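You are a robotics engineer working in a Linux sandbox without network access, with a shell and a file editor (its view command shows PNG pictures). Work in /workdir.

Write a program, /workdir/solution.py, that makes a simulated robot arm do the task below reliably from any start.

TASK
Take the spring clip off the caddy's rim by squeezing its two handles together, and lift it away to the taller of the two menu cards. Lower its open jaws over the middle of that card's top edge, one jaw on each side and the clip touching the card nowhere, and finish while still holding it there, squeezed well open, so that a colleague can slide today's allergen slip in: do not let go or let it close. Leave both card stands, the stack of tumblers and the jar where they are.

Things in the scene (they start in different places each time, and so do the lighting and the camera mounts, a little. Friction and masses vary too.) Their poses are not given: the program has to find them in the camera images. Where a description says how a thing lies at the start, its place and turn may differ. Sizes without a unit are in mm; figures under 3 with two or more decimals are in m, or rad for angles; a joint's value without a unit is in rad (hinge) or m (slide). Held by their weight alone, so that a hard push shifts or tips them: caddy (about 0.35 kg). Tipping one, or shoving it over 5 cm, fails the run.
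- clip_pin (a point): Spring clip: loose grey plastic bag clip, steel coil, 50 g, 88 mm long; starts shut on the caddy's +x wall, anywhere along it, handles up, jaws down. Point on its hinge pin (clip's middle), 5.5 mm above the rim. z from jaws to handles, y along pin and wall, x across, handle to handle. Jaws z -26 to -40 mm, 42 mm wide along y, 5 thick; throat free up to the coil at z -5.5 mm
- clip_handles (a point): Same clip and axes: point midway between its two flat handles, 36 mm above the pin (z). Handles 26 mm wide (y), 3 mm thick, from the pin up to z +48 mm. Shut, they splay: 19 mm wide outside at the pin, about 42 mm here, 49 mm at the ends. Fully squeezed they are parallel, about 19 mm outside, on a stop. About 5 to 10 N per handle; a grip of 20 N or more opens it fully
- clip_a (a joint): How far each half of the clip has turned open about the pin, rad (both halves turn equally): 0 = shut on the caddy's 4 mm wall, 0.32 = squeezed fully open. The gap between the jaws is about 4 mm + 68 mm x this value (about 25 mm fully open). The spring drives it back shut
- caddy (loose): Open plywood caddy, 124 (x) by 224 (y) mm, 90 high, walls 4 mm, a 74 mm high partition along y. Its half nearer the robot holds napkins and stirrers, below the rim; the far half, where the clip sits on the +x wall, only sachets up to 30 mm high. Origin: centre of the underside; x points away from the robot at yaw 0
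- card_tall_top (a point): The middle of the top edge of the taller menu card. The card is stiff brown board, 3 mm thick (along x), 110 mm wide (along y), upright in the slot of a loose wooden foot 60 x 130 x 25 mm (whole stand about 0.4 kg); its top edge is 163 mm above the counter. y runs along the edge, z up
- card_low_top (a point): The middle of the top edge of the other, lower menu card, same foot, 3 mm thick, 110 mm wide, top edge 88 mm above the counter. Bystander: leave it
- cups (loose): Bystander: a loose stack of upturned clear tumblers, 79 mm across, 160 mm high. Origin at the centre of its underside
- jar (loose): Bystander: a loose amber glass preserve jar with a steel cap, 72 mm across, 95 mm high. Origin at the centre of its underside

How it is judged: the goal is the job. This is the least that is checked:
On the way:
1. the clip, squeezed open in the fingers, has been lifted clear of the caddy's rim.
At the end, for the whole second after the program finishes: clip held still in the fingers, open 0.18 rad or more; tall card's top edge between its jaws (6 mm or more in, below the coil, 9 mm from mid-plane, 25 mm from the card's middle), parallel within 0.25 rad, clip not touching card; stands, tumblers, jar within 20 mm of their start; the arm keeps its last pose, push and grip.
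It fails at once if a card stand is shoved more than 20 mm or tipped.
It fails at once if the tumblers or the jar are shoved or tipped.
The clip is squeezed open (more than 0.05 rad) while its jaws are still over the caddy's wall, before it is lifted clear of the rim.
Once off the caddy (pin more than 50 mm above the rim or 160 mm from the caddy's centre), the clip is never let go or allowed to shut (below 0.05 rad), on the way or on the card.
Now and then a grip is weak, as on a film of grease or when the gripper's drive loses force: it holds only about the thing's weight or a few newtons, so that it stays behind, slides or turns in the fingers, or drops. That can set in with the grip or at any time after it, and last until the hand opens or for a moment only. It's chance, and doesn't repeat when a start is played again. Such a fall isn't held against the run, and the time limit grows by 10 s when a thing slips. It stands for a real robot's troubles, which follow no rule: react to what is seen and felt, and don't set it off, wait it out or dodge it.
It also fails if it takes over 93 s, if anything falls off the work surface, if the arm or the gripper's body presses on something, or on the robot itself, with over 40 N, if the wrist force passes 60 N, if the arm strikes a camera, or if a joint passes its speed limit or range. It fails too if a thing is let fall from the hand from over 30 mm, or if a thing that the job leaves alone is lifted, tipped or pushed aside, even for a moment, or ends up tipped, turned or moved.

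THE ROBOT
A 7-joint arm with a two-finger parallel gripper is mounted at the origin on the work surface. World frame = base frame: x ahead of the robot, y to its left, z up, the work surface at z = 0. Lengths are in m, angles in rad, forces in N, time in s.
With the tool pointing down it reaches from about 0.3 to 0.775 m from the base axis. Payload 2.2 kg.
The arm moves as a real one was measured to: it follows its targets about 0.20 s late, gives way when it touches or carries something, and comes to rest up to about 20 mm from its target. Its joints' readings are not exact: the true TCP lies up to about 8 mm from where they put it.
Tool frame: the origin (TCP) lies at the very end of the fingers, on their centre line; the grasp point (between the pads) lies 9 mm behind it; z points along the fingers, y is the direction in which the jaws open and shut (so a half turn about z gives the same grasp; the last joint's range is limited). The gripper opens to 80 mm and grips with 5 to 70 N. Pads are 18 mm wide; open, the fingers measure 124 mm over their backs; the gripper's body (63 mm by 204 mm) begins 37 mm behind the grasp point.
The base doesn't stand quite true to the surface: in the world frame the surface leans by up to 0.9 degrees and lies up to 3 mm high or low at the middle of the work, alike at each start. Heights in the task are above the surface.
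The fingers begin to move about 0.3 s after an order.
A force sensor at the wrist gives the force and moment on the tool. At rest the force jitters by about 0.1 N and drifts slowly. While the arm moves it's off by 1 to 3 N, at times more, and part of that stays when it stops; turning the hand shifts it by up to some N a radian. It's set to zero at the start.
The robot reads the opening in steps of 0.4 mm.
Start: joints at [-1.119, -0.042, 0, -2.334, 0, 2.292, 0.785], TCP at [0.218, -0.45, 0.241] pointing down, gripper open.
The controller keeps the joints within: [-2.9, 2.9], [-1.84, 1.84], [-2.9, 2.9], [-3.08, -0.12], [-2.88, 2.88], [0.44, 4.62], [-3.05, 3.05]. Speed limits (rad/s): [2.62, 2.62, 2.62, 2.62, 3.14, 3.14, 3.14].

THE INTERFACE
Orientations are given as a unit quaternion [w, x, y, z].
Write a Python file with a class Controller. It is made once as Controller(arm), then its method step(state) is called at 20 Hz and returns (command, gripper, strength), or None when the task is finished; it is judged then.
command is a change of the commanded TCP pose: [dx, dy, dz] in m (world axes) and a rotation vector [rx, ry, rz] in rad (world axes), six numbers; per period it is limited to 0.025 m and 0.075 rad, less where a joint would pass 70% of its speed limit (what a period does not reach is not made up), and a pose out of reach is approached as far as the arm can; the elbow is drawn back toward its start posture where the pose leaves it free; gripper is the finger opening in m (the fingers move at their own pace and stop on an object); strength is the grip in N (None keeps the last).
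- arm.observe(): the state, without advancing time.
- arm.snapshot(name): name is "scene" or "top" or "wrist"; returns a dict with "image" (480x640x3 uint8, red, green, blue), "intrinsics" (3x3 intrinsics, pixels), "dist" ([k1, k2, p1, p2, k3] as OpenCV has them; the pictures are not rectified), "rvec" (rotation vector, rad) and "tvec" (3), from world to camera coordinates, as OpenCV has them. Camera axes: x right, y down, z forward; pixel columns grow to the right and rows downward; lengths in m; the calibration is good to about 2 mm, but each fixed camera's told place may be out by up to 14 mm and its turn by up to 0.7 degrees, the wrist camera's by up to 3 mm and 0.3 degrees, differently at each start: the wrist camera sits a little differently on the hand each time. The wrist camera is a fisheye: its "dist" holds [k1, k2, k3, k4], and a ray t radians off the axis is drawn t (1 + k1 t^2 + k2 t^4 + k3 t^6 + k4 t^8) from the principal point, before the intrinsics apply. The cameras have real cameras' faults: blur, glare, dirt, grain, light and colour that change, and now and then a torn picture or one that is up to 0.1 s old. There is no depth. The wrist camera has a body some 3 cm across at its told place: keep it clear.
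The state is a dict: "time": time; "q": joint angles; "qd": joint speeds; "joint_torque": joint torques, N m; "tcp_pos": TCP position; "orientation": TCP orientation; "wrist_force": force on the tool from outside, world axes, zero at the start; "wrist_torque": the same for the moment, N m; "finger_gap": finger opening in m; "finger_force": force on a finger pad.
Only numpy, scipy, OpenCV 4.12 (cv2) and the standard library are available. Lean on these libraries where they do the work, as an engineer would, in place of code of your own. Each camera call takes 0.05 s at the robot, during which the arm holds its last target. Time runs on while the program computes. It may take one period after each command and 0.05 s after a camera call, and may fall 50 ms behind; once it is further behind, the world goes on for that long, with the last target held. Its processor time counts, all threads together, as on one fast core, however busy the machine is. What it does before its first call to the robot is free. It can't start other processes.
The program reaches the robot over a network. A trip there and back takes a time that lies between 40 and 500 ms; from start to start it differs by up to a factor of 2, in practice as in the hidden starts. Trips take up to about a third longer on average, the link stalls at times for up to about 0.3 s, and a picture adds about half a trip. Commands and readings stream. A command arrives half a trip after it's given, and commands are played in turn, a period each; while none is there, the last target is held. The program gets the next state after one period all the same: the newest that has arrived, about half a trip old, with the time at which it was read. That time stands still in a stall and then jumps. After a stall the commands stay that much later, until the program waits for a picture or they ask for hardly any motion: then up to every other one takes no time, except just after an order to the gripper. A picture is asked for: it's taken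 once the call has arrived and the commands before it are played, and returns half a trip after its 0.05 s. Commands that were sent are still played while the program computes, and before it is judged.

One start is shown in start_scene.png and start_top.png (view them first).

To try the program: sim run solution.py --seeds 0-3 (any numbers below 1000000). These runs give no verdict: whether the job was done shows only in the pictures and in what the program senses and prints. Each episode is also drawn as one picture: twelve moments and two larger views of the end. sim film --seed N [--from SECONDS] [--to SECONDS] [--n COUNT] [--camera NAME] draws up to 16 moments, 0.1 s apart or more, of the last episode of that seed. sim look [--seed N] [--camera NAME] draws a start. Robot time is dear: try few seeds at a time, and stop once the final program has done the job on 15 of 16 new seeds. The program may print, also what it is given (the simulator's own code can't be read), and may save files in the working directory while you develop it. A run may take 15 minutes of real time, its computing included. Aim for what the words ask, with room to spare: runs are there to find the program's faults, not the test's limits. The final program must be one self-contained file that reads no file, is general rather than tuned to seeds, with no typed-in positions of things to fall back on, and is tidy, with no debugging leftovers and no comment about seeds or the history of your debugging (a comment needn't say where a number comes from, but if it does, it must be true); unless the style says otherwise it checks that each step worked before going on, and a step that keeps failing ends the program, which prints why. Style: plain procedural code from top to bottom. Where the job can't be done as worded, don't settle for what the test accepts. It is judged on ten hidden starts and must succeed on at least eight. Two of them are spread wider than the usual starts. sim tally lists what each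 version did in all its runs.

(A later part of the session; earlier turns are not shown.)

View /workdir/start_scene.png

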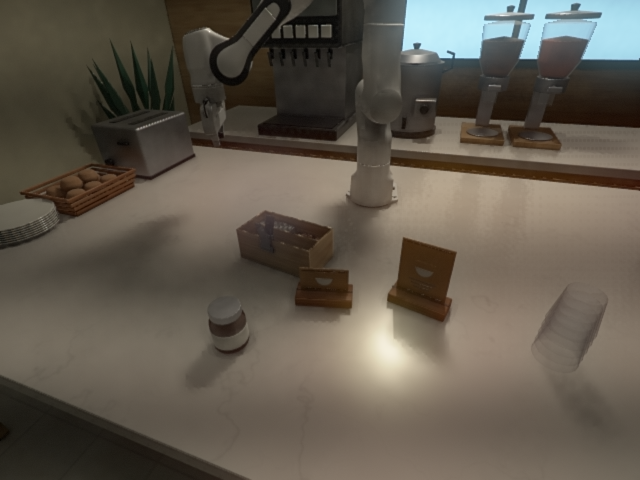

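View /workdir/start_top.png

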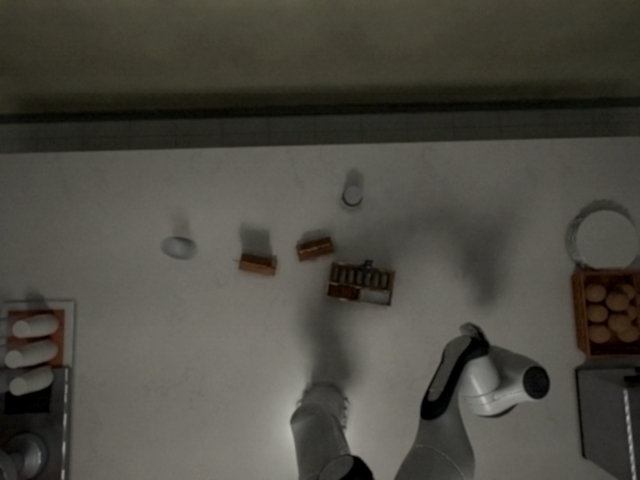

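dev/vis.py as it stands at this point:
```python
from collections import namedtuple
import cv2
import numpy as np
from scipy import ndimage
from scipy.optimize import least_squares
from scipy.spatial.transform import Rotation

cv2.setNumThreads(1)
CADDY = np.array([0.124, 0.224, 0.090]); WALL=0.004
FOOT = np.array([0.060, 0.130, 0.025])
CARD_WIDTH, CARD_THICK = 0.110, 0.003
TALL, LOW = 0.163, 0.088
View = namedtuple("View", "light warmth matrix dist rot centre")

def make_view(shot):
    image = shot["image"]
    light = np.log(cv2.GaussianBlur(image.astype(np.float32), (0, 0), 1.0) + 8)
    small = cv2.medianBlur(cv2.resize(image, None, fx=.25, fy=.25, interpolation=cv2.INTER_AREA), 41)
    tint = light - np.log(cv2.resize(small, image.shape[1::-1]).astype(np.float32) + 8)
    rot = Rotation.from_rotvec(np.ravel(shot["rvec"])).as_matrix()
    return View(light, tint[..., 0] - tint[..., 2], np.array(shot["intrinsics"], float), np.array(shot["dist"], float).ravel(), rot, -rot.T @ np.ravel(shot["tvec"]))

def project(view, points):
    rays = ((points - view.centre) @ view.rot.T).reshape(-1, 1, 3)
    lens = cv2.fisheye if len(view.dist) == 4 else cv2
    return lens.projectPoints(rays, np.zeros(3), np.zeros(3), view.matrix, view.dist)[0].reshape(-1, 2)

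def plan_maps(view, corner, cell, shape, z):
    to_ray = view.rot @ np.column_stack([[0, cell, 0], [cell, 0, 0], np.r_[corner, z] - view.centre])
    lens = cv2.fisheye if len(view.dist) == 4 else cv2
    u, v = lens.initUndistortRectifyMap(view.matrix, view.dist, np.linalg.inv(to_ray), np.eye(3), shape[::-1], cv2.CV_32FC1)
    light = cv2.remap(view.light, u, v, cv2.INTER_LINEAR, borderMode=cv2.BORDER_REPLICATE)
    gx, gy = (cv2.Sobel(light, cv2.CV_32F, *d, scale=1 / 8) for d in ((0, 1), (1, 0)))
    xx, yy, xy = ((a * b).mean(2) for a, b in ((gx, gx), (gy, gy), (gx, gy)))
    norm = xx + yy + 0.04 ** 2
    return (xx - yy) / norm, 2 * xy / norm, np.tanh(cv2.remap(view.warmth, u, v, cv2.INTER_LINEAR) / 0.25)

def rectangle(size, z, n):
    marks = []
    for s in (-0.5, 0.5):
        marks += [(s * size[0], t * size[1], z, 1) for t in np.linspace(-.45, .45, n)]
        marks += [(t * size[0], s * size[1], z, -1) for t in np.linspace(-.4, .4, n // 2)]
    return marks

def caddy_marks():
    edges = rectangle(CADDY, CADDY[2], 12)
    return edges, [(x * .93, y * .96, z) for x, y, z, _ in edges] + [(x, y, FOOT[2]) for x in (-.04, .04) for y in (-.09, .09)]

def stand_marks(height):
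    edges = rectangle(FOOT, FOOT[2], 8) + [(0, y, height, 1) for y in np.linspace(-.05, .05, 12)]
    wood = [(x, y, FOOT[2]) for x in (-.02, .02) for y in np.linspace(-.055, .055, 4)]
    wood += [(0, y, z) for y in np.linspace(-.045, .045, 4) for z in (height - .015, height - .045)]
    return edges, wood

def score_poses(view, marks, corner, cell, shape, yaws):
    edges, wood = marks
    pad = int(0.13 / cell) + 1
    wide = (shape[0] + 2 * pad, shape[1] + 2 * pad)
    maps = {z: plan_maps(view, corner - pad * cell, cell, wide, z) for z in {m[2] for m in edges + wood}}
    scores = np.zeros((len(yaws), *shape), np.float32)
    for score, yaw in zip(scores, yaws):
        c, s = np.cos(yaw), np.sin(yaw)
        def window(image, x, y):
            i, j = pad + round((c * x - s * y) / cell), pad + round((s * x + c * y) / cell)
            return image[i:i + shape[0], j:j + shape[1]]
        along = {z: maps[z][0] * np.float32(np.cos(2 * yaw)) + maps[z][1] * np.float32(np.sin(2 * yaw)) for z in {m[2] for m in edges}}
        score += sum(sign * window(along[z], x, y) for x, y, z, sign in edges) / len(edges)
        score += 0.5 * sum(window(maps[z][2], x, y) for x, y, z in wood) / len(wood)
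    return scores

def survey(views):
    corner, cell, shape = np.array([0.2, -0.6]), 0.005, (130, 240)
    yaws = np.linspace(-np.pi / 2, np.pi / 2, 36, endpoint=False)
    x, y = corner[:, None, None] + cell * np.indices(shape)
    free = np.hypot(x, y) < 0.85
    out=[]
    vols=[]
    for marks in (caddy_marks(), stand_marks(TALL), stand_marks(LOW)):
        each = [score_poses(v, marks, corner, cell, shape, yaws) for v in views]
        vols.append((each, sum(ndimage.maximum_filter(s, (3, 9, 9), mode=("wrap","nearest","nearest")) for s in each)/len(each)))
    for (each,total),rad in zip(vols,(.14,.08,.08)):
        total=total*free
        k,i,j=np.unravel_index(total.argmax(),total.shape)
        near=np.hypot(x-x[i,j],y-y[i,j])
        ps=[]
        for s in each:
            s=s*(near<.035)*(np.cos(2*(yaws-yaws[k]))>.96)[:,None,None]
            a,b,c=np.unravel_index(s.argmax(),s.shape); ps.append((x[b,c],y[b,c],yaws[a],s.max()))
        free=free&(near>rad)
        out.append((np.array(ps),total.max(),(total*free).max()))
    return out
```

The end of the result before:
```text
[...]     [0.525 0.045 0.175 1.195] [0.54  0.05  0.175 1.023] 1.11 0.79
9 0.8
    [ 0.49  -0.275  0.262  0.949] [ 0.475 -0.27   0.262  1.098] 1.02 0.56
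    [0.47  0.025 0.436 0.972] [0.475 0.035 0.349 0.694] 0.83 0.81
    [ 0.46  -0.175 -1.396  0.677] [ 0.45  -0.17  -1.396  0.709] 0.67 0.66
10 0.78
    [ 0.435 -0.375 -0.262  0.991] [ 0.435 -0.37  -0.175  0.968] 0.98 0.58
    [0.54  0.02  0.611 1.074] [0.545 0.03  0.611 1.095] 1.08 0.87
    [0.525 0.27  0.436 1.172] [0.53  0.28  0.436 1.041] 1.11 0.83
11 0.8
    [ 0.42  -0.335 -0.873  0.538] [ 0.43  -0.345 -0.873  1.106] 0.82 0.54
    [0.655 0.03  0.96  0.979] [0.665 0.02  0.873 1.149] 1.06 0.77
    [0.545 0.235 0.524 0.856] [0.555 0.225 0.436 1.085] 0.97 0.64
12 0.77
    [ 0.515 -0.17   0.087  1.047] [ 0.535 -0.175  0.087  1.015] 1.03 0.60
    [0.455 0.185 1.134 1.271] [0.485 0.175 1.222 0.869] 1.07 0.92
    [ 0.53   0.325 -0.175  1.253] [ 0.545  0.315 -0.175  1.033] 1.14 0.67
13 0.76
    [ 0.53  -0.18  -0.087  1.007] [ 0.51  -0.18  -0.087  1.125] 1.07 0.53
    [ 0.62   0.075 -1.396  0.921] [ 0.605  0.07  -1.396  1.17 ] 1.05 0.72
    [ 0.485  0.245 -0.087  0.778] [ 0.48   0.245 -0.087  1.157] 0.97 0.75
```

```bash
cd /workdir/dev; cat > a3.py <<'E'
from vis import *
import pickle,time
corner, cell, shape = np.array([0.2, -0.6]), 0.005, (130, 240)
yaws = np.linspace(-np.pi / 2, np.pi / 2, 36, endpoint=False)
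o=[]
for k in (6,9):
    D=pickle.load(open(f'data/s{k}.pkl','rb'))
    for n in('top','scene'):
      v=make_view(D[n]); row=[]
      for h in(TALL,LOW):
        s=score_poses(v,stand_marks(h),corner,cell,shape,yaws); t=s[:,:,150:]
        a,b,c=np.unravel_index(t.argmax(),t.shape);print(k,n,h,t.max(),yaws[a],.2+b*cell,.15+c*cell)
        row.append(cv2.resize(np.clip(s.max(0)*200,0,255).astype('uint8')[::-1,::-1],None,fx=2,fy=2))
      row.append(cv2.resize(np.clip(v.warmth*200+60,0,255).astype('uint8')[150:410,100:580],None,fx=1,fy=1))
      o.append(np.hstack(row))
cv2.imwrite('../t.png',np.vstack(o))
E
python3 a3.py
```

View /workdir/t.png

```text
6 top 0.163 0.96605134 0.6108652381980151 0.5549999999999999 0.3
6 top 0.088 1.0610901 0.6108652381980151 0.5549999999999999 0.3
6 scene 0.163 0.6715685 0.5235987755982987 0.5700000000000001 0.305
6 scene 0.088 0.5399768 1.3962634015954634 0.525 0.355
9 top 0.163 0.93826365 -0.26179938779914935 0.5549999999999999 0.235
9 top 0.088 1.0148392 -0.17453292519943298 0.56 0.235
9 scene 0.163 0.6768807 -0.34906585039886595 0.53 0.24
9 scene 0.088 0.8436458 -0.0872664625997166 0.43000000000000005 0.24
```

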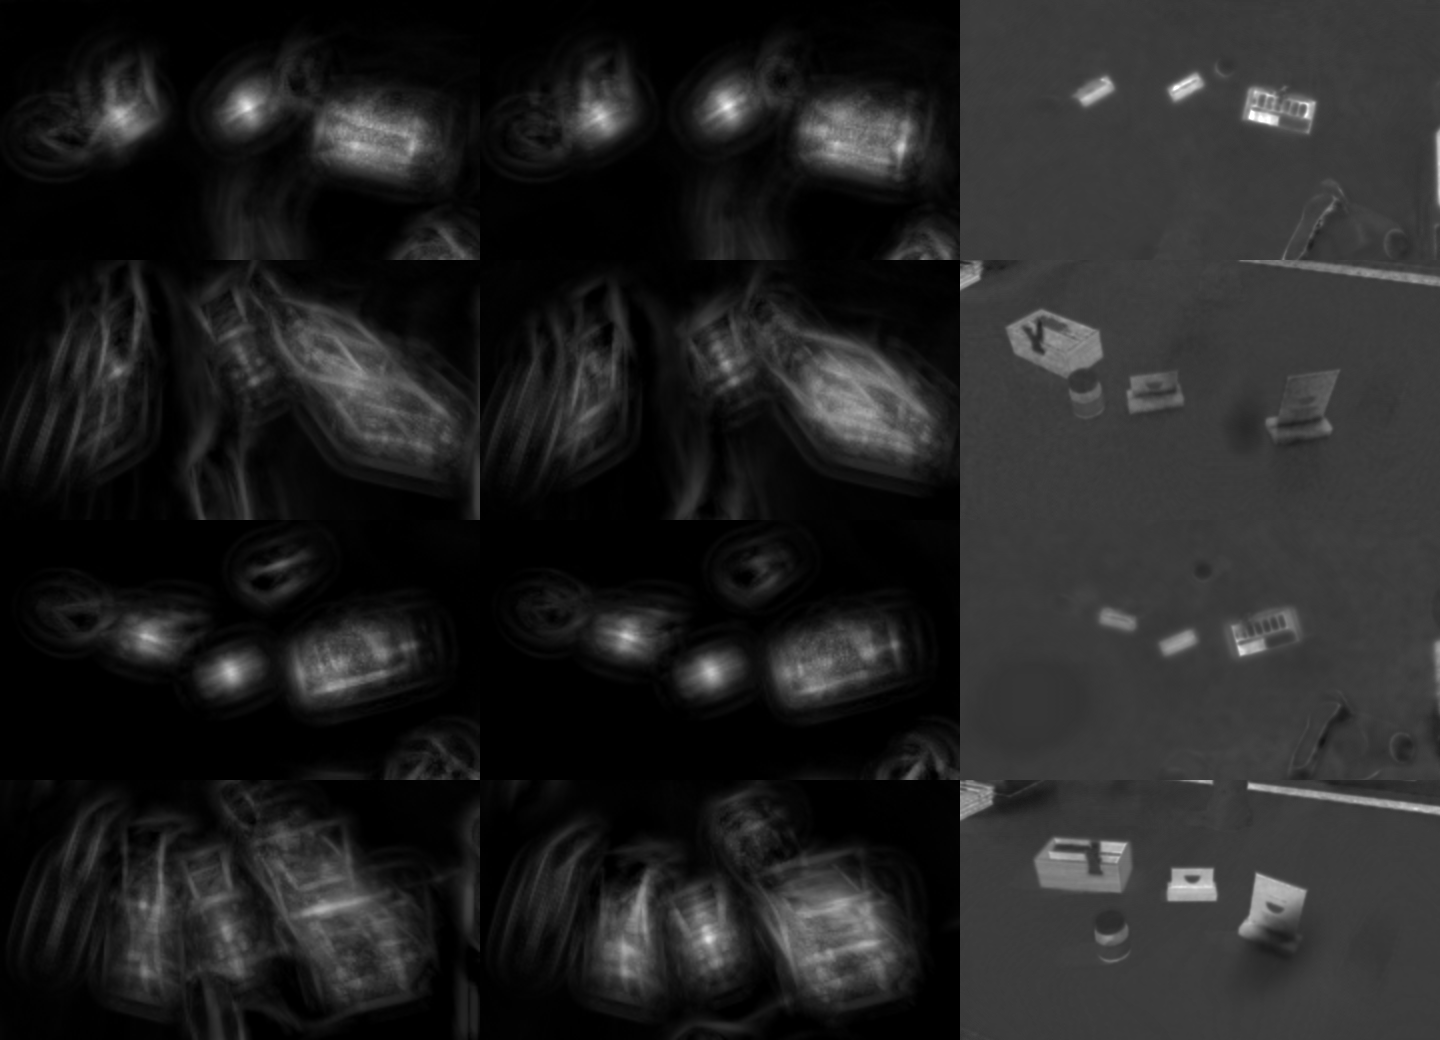

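```bash
cd /workdir/dev; python3 - <<'E'
s=open('vis.py').read()
s=s[:s.index('def survey')]+'''
def best_pose(scores, x, y, yaws):
    k, i, j = np.unravel_index(scores.argmax(), scores.shape)
    return np.array([x[i, j], y[i, j], yaws[k]])

def survey(views):
    corner, cell, shape = np.array([0.2, -0.6]), 0.005, (130, 240)
    yaws = np.linspace(-np.pi / 2, np.pi / 2, 36, endpoint=False)
    x, y = corner[:, None, None] + cell * np.indices(shape)
    def combined(marks):
        each = [score_poses(v, marks, corner, cell, shape, yaws) for v in views]
        loose = [ndimage.maximum_filter(s, (3, 9, 9), mode=("wrap", "nearest", "nearest")) for s in each]
        return (sum(loose) + 0.2 * sum(each)) / (1.2 * len(each))
    def outside(pose, size, margin):
        c, s = np.cos(pose[2]), np.sin(pose[2])
        dx, dy = x - pose[0], y - pose[1]
        return (abs(c * dx + s * dy) > size[0] / 2 + margin) | (abs(c * dy - s * dx) > size[1] / 2 + margin)
    free = np.hypot(x, y) < 0.85
    caddy = best_pose(combined(caddy_marks()) * free, x, y, yaws)
    free &= outside(caddy, CADDY, 0.05)
    tall, low = combined(stand_marks(TALL)), combined(stand_marks(LOW))
    stands = []
    for _ in range(2):
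        mine = ~outside(best_pose(np.maximum(tall, low) * free, x, y, yaws), FOOT, 0.03)
        a, b = tall * (free & mine), low * (free & mine)
        stands.append((a.max() - b.max(), best_pose(a if a.max()>b.max() else b, x, y, yaws), a.max(), b.max()))
        free &= ~mine
    return caddy, sorted(stands, key=lambda s: -s[0])
'''
open('vis.py','w').write(s)
E
cat > a2.py <<'E'
from vis import *
import pickle,time
np.set_printoptions(precision=3,suppress=True,linewidth=200)
for k in range(1,14):
    D=pickle.load(open(f'data/s{k}.pkl','rb'))
    c,r=survey([make_view(D[n]) for n in('top','scene')]);print(k,c,*['%s %.2f %.2f'%x[1:] for x in r])
E
python3 a2.py
cat > body3.py <<'E'
import pickle, hashlib
def rot(s): 
    q=s['orientation']; return Rotation.from_quat([q[1],q[2],q[3],q[0]])
R=Rotation
def D(y): return R.from_euler('z',y)*R.from_matrix([[1,0,0],[0,-1,0],[0,0,-1]])
def hand_yaw(yaw,p,mid=-0.8):
    want=0.785+np.arctan2(p[1],p[0])-mid
    return want+(yaw+np.pi/2-want+np.pi/2)%np.pi-np.pi/2
class Controller:
    def __init__(s,arm):
        s.arm=arm; s.g=s.run(); s.log=[]; s.snaps=[]
    def step(s,st):
        s.st=st; s.log.append((st,getattr(s,'p',None),getattr(s,'r',None)))
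        try: return next(s.g)
        except StopIteration:
            h=hashlib.md5(s.snaps[0][1]['image'].tobytes()).hexdigest()[:6];print(h)
            pickle.dump((s.log,s.snaps,s.info),open(f'/workdir/dev/data/p3_{h}.pkl','wb')); return None
    def snap(s,n):
        d=s.arm.snapshot(n); s.snaps.append((n,d,s.arm.observe())); return d
    def glide(s,p,y,T=None):
        p0=s.p.copy(); y0=s.y; n=int(20*(T or max(0.5,np.linalg.norm(p-p0)/.22,abs(y-y0)/.9)))
        for i in range(1,n+1):
            u=i/n; u=u*u*(3-2*u)
            pn=p0+u*(np.array(p)-p0); rn=D(y0+u*(y-y0))
            c=np.r_[pn-s.p,(rn*s.r.inv()).as_rotvec()]; s.p=pn; s.r=rn
            yield c,.08,None
        s.y=y
        yield from s.rest()
    def rest(s):
        for i in range(40):
            yield np.zeros(6),.08,None
            if i>13 and np.abs(s.st['qd']).max()<.01: break
    def settle(s,p,y,n=4):
        for k in range(n+1):
            e=np.r_[p-s.st['tcp_pos'],(D(y)*rot(s.st).inv()).as_rotvec()]
            print('  ',round(s.st['time'],2),np.round(e*1e3,1))
            if k==n: break
            s.p=s.p+e[:3]; s.r=R.from_rotvec(e[3:])*s.r
            for i in range(2): yield e/2,.08,None
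            yield from s.rest()
    def run(s):
        s.p=np.array(s.st['tcp_pos']); s.r=rot(s.st); m=s.r.as_matrix(); s.y=np.arctan2(m[1,0],m[0,0])
        caddy,stands=survey([make_view(s.snap(n)) for n in('top','scene')]); card=stands[0][1]; s.info=(caddy,card)
        def at(o,y,a,b,z): return np.r_[o[:2],z]+D(y).apply([a,b,0])
        y=hand_yaw(card[2],card)
        for a,b,z in((-.02,.08,.26),(-.02,-.13,.26),(0,0,.255)):
            yield from s.glide(at(card,y,a,b,z),y); s.snap('wrist'); print(s.st['time'],s.st['q'].round(2))
        yield from s.settle(s.p.copy(),y)
        y=hand_yaw(caddy[2],caddy)
        wall=caddy[:2]+.06*np.array([np.cos(caddy[2]),np.sin(caddy[2])])
        for a,b,z in((-.02,-.12,.23),(-.02,.07,.21),(0,0,.19)):
            yield from s.glide(at(wall,y,a,b,z),y); s.snap('wrist'); print(s.st['time'],s.st['q'].round(2))
        yield from s.settle(s.p.copy(),y)
        s.snap('wrist')
E
cat vis.py body3.py > probe3.py; cd ..; sim run dev/probe3.py --seeds 6,9,13 || sim run dev/probe3.py --seeds 6
```

```text
1 [ 0.49  -0.3    0.436] [ 0.605  0.025 -0.524] 1.09 1.00 [0.53  0.285 0.087] 0.76 1.00
2 [ 0.395 -0.21  -0.175] [ 0.615  0.33  -0.96 ] 1.15 1.09 [0.515 0.06  0.349] 0.94 1.18
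3 [ 0.335 -0.275  0.349] [ 0.45   0.315 -1.134] 1.17 1.04 [0.58  0.005 0.611] 0.95 1.15
4 [ 0.54  -0.175 -0.175] [0.495 0.14  0.087] 1.04 0.93 [ 0.52   0.32  -0.349] 0.87 1.14
5 [ 0.485 -0.32  -0.524] [0.595 0.265 0.524] 1.12 0.96 [0.455 0.06  0.524] 0.85 1.12
6 [ 0.5   -0.35  -0.262] [0.565 0.3   0.524] 0.81 0.74 [ 0.58  -0.02   0.436] 0.83 1.01
7 [ 0.48  -0.29  -0.698] [0.48  0.08  1.222] 1.15 1.07 [0.465 0.26  0.262] 0.90 1.14
8 [ 0.395 -0.315 -0.087] [ 0.415  0.225 -0.524] 1.12 1.00 [0.525 0.05  0.175] 0.87 1.09
9 [ 0.49  -0.27   0.262] [ 0.535  0.235 -0.349] 0.78 0.62 [0.455 0.025 0.349] 0.82 1.04
10 [ 0.435 -0.37  -0.175] [0.545 0.025 0.698] 1.07 1.00 [0.52  0.275 0.349] 0.85 1.09
11 [ 0.425 -0.345 -0.873] [0.665 0.02  0.96 ] 1.04 0.94 [0.55  0.23  0.524] 0.74 0.95
12 [ 0.53 -0.18  0.  ] [0.465 0.18  1.134] 1.04 0.94 [ 0.545  0.315 -0.175] 0.88 1.11
13 [ 0.525 -0.18  -0.087] [ 0.615  0.075 -1.396] 1.04 1.09 [ 0.485  0.245 -0.087] 0.71 0.96
seed 6: ran (38.28 s, 0.42 s of it while the program computed)
  peaks (forces smoothed over 0.04 s; joint_speed as a share of its limit): {'wrist_N': 1.59, 'joint_speed': 0.5}
  printed:
    7.8667 [ 0.32  0.6   0.18 -1.39 -0.12  1.97 -0.78]
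    10.8417 [ 0.36 -0.02  0.08 -2.26 -0.01  2.21 -0.86]
    14.3417 [ 0.43  0.32  0.05 -1.81 -0.01  2.14 -0.83]
       14.34 [  1.9   5.7   4.1  -7.4  -1.1 -11.3]
       16.59 [ 1.4  0.2 -1.5 -2.1 -0.  -1.9]
       17.65 [-0.2  0.5  0.4  0.9 -0.2 -0.3]
       18.48 [-0.5  0.2  0.2  1.7  1.  -0.4]
       19.32 [-0.5  0.   0.1  2.4  1.4 -0.6]
    24.3917 [-0.45  0.15 -0.24 -2.14  0.05  2.28 -1.24]
    28.1917 [-0.54  0.7  -0.06 -1.32  0.05  2.02 -1.14]
    30.95 [-0.55  0.52 -0.04 -1.68  0.04  2.18 -1.13]
       30.95 [ -2.6   1.9   5.6 -22.7 -14.   -5.6]
       33.16 [ 0.3  0.8 -0.4 -2.2  1.  -2.6]
       34.14 [ 0.1 -0.1  0.4 -0.1 -0.3 -0.3]
       34.95 [ 0.  -0.2  0.4  0.4 -0.4 -0. ]
       35.87 [-0.1 -0.2 -0.1  0.9 -0.   0.1]
    b79b58
seed 9: ran (34.02 s, 0.35 s of it while the program computed)
  peaks (forces smoothed over 0.04 s; joint_speed as a share of its limit): {'wrist_N': 1.82, 'joint_speed': 0.34}
  printed:
    6.9083 [ 0.1   0.3   0.22 -1.84 -0.09  2.14 -0.07]
    10.6667 [ 0.42 -0.11  0.14 -2.36  0.02  2.23  0.1 ]
    13.2083 [ 0.4   0.16  0.01 -2.04  0.01  2.22 -0.02]
       13.21 [  3.    3.9   4.  -14.5   2.   18.9]
       14.95 [ 1.4  0.6 -1.9 -3.1  0.8  1.2]
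       15.93 [-0.   0.   0.9  0.2 -1.7 -1.4]
       16.72 [-0.5 -0.5  0.4 -0.4 -0.6 -1.9]
       17.62 [-0.5 -0.7  0.3 -0.4 -0.3 -2.2]
    22.1167 [-0.38  0.06 -0.24 -2.24  0.01  2.28 -1.66]
    24.9083 [-0.35  0.47 -0.05 -1.7   0.02  2.17 -1.47]
    27.3333 [-0.4   0.35 -0.04 -1.96  0.02  2.27 -1.48]
       27.33 [ -2.3   2.5   4.5 -11.7 -25.5  13.4]
       29.21 [-0.5 -1.   0.3 -3.3  0.8  2.8]
       30.07 [-0.1 -0.5  0.6 -4.1  1.6  1.8]
       30.92 [-0.1 -0.1  0.1 -1.7  1.5 -1.1]
       31.77 [ 0.   0.1 -0.   0.1  0.9 -3.1]
    87a675
seed 13: ran (34.41 s, 0.45 s of it while the program computed)
  peaks (forces smoothed over 0.04 s; joint_speed as a share of its limit): {'wrist_N': 2.57, 'joint_speed': 0.6}
  printed:
    6.5 [-0.22  0.23  0.22 -1.94 -0.08  2.18  0.66]
    10.35 [ 0.19  0.23  0.15 -1.94 -0.06  2.18  0.97]
    12.925 [ 0.11  0.26  0.   -1.91 -0.02  2.18  0.75]
       12.93 [ 4.1  6.4  3.3 16.1 10.7  6.3]
       15.21 [ 0.1  0.7 -0.3  1.8  1.4  5.6]
       16.17 [-0.   0.4 -0.   0.1 -0.2  0.9]
       17.03 [-0.1 -0.   0.  -0.2 -0.3 -0.5]
       17.88 [-0.1 -0.2  0.  -0.2 -0.3 -0.8]
    21.3167 [-0.28  0.01 -0.12 -2.31 -0.    2.29 -1.08]
    24.5417 [-0.3   0.52 -0.02 -1.63  0.    2.15 -1.04]
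    27.3167 [-0.3   0.37 -0.02 -1.92  0.    2.27 -1.03]
       27.32 [ -1.4   5.    4.8  -5.5 -24.6 -14.4]
       29.39 [-0.1  0.2  0.2 -0.2 -0.4 -0.4]
       30.25 [ 0.1  0.2  0.5 -0.1 -0.2  0.3]
       31.09 [-0.1 -0.   0.2 -0.1  0.4  0.3]
       31.95 [-0.1 -0.2 -0.1 -0.   0.8  0.2]
    f2155c
seed 6 drawn, picture: /workdir/pics/film_16_6.png
seed 9 drawn, picture: /workdir/pics/film_16_9.png
seed 13 drawn, picture: /workdir/pics/film_16_13.png
3 run
```

```bash
cd /workdir/dev; mv data/p3_b79b58.pkl data/w6.pkl; mv data/p3_87a675.pkl data/w9.pkl; mv data/p3_f2155c.pkl data/w13.pkl; python3 -c "
import cv2,numpy as np,pickle
W=[[d['image'][:,:,::-1] for n,d,s in pickle.load(open(f'data/w{k}.pkl','rb'))[1][2:]] for k in(6,9,13)]
cv2.imwrite('../t.png',np.vstack([np.hstack(w[:3]) for w in W]))
cv2.imwrite('../s.png',np.vstack([np.hstack([w[3],w[4],w[6]]) for w in W]))"
```

View /workdir/t.png

View /workdir/s.png

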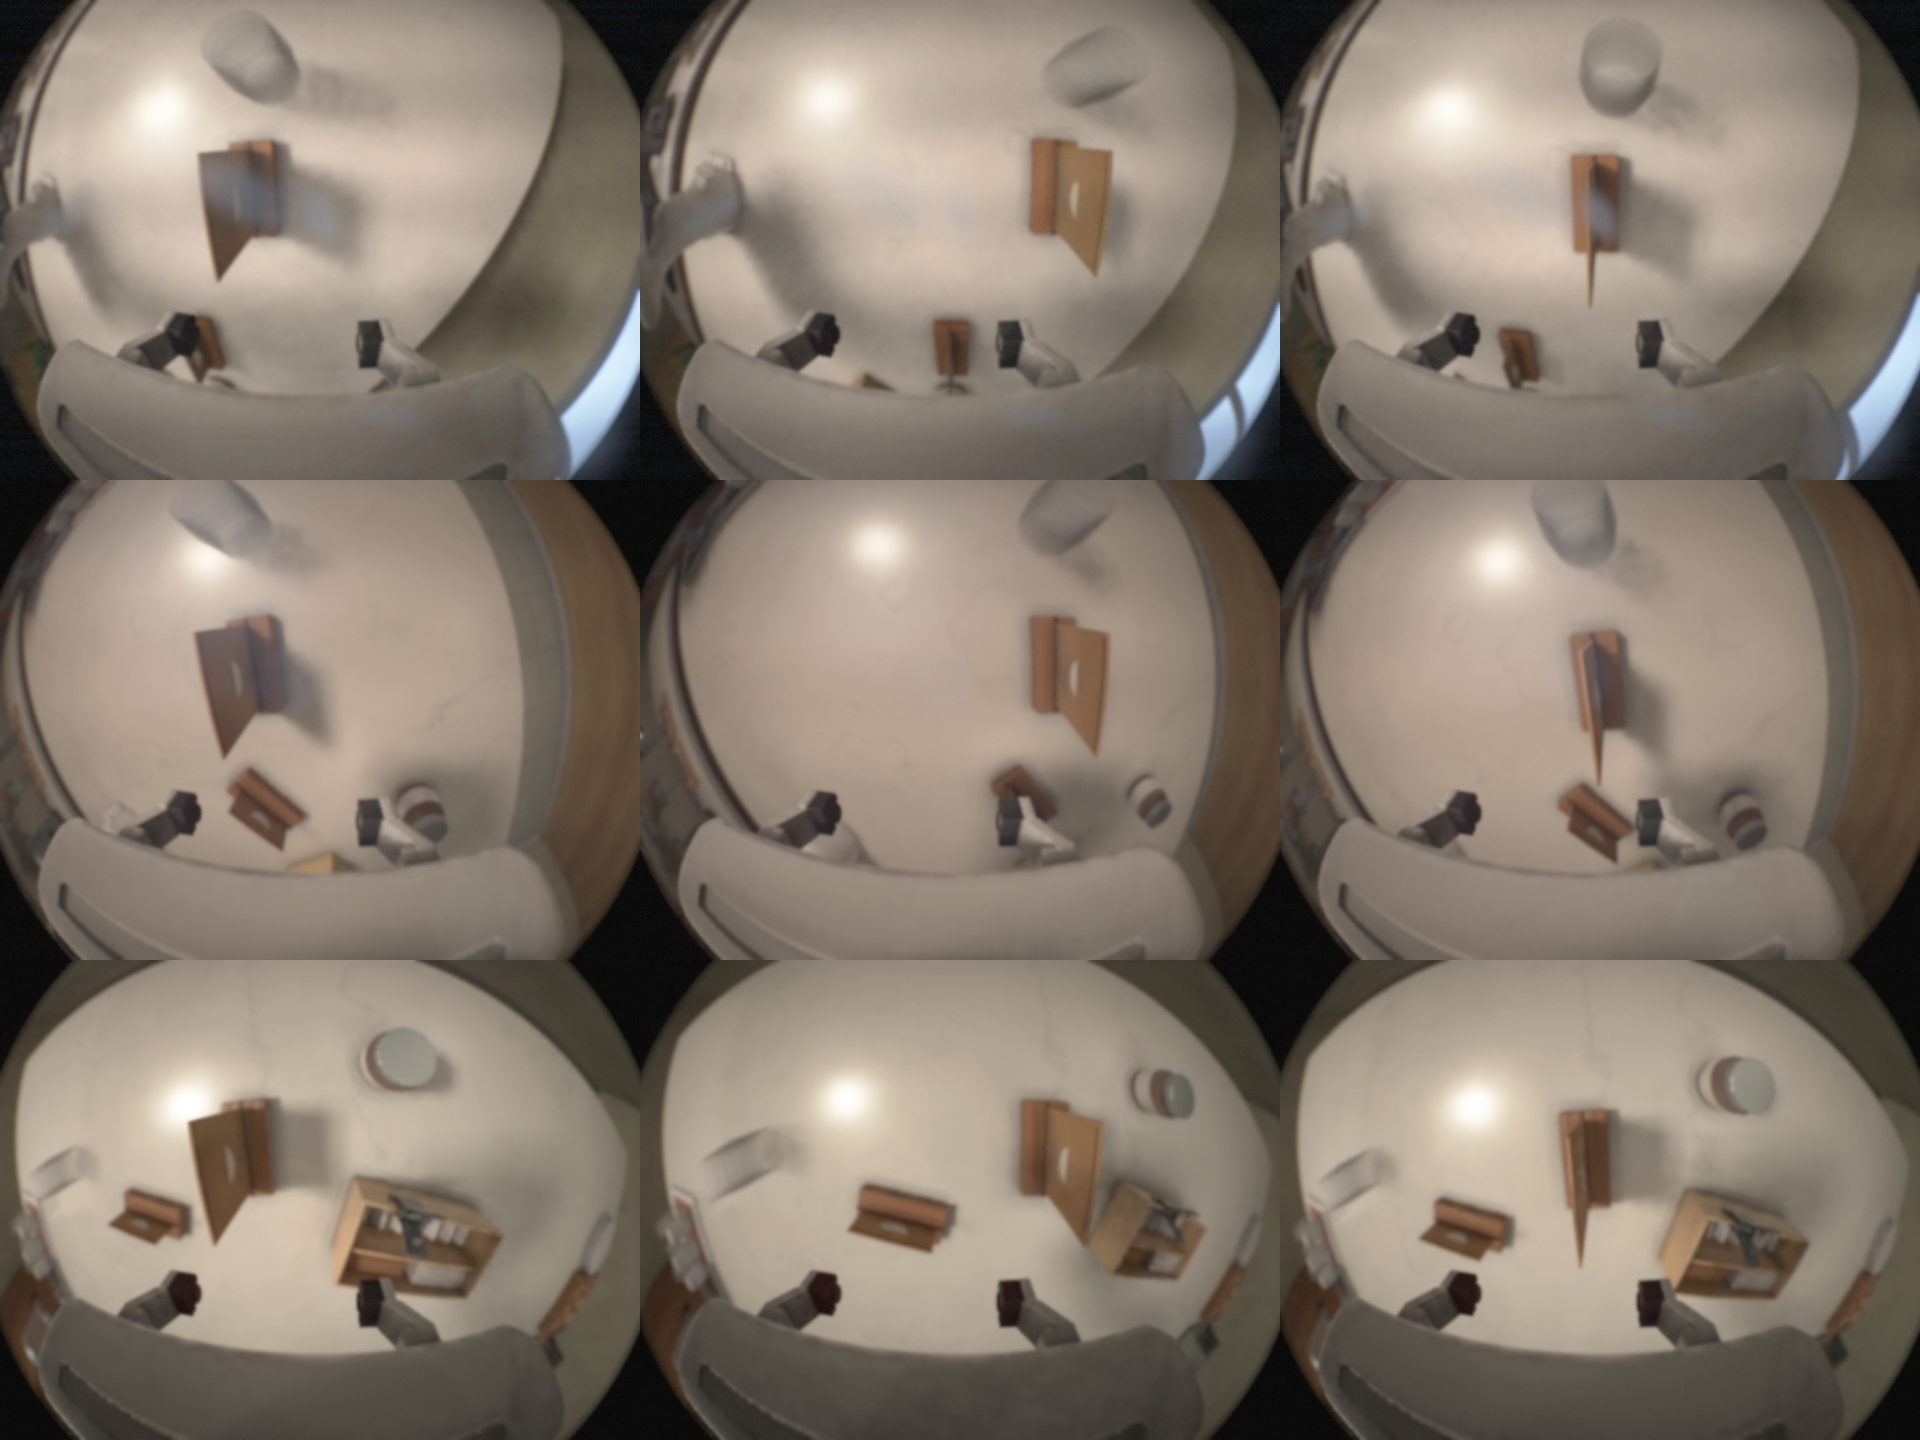

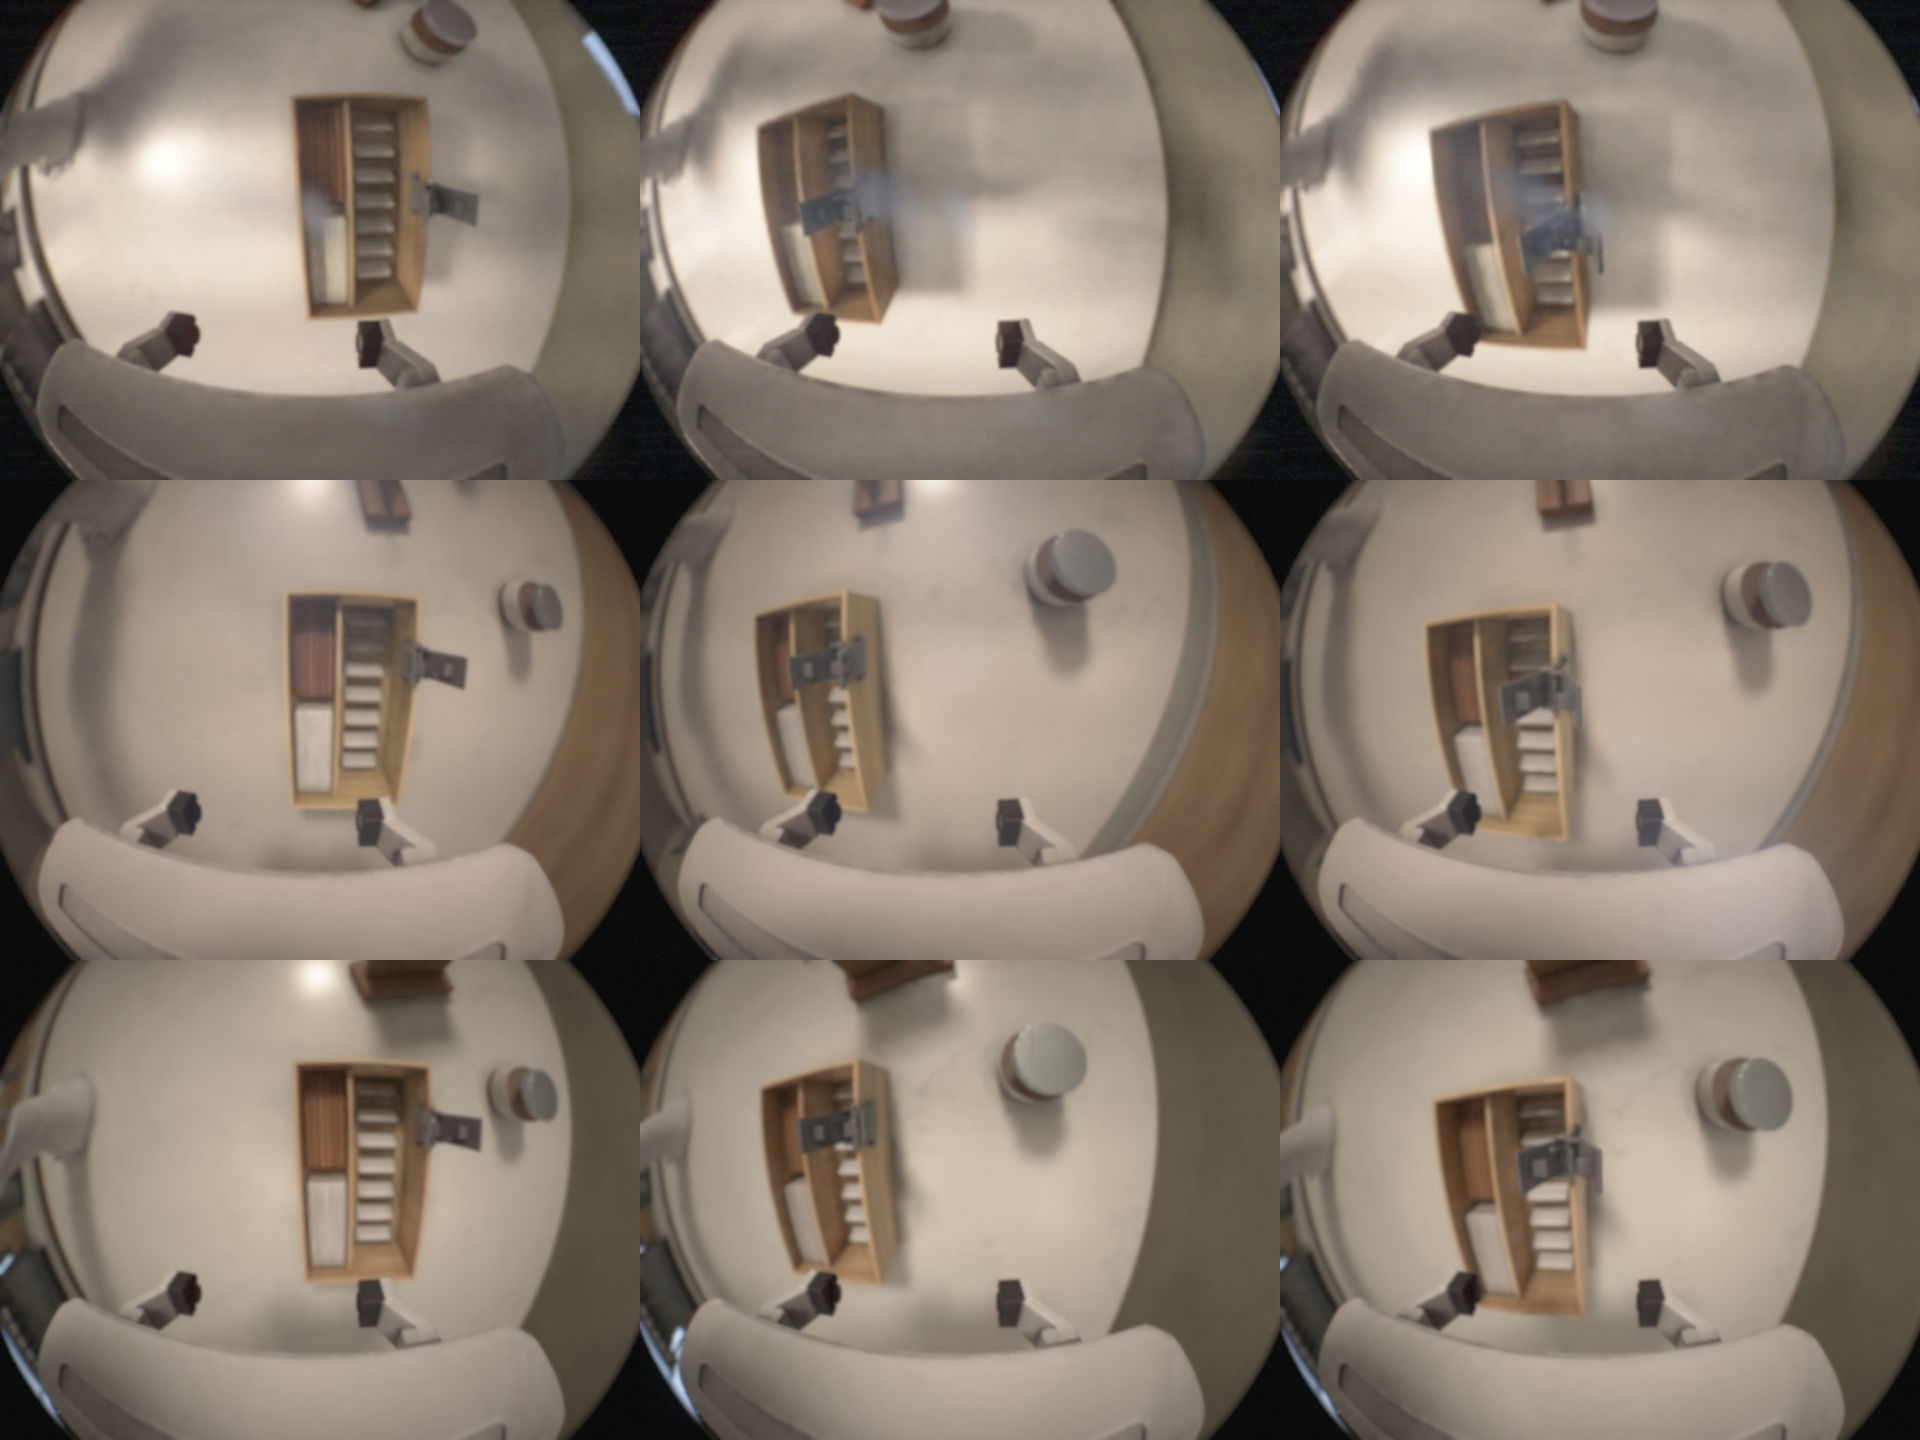

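```bash
cd /workdir/dev; cat > a4.py <<'E'
from vis import *
import pickle
ims=[]
for k in range(1,14):
    D=pickle.load(open(f'data/s{k}.pkl','rb')); ims.append(D['wrist']['image'])
s=D['state'];q=s['orientation'];r=Rotation.from_quat([*q[1:],q[0]]);v=make_view(D['wrist'])
rows=[]
for x0 in (130,335):
    ref=np.log(ims[6][300:380,x0:x0+90].mean(2)+8).astype('f');acc=[];sh=[]
    for im in ims:
        g=np.log(im.mean(2)+8).astype('f')
        gm=lambda a:cv2.magnitude(cv2.Sobel(a,5,1,0),cv2.Sobel(a,5,0,1))**.5
        m=cv2.matchTemplate(gm(g[288:392,x0-12:x0+102]),gm(ref),cv2.TM_CCOEFF_NORMED);l=cv2.minMaxLoc(m)[3];sh.append(np.array(l)-12)
    sh=np.array(sh,float);print(sh.T); sh-=sh.mean(0)
    a=np.mean([cv2.warpAffine(im.astype('f'),np.float32([[1,0,-d[0]],[0,1,-d[1]]]),(640,480)) for im,d in zip(ims,sh)],0)
    a=cv2.resize(np.clip(a[300:400,x0-20:x0+100,::-1]*1.5,0,255).astype('uint8'),None,fx=8,fy=8,interpolation=cv2.INTER_CUBIC)
    for sg in(-1,1):
      for x in(-.009,.009):
        for y in (.0402,.0482):
          for z in (0,-.018):
            u=project(v,s['tcp_pos']+r.apply([[x,sg*y,z]]))[0]; cv2.circle(a,tuple(np.int32((u-[x0-20,300]+.5)*8)),3,(0,0,255) if y<.041 else (0,255,0),-1)
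    rows.append(a)
W=[[d['image'][:,:,::-1] for n,d,s in pickle.load(open(f'data/w{k}.pkl','rb'))[1][2:]] for k in(9,13)]
c=np.hstack([cv2.resize(W[i][j][y:y+120,x:x+120],None,fx=4,fy=4,interpolation=cv2.INTER_CUBIC) for i,j,x,y in((0,3,370,130),(0,4,130,120),(0,6,200,150),(1,6,220,140))])
cv2.imwrite('../t.png',np.vstack([np.hstack(rows),c]))
E
python3 a4.py
```

View /workdir/t.png

```text
[[-1.  3.  0.  4.  3.  2.  0.  0.  3.  1.  5. -1.  3.]
 [ 1.  2.  1. -4. -6.  2.  0.  0.  1.  0.  2.  0.  1.]]
[[-3.  2.  2.  1.  3.  4.  0. -1.  5. -3.  2.  2.  5.]
 [ 2.  2.  0. -5. -6.  1.  0.  1.  0.  0.  2.  0.  1.]]
```

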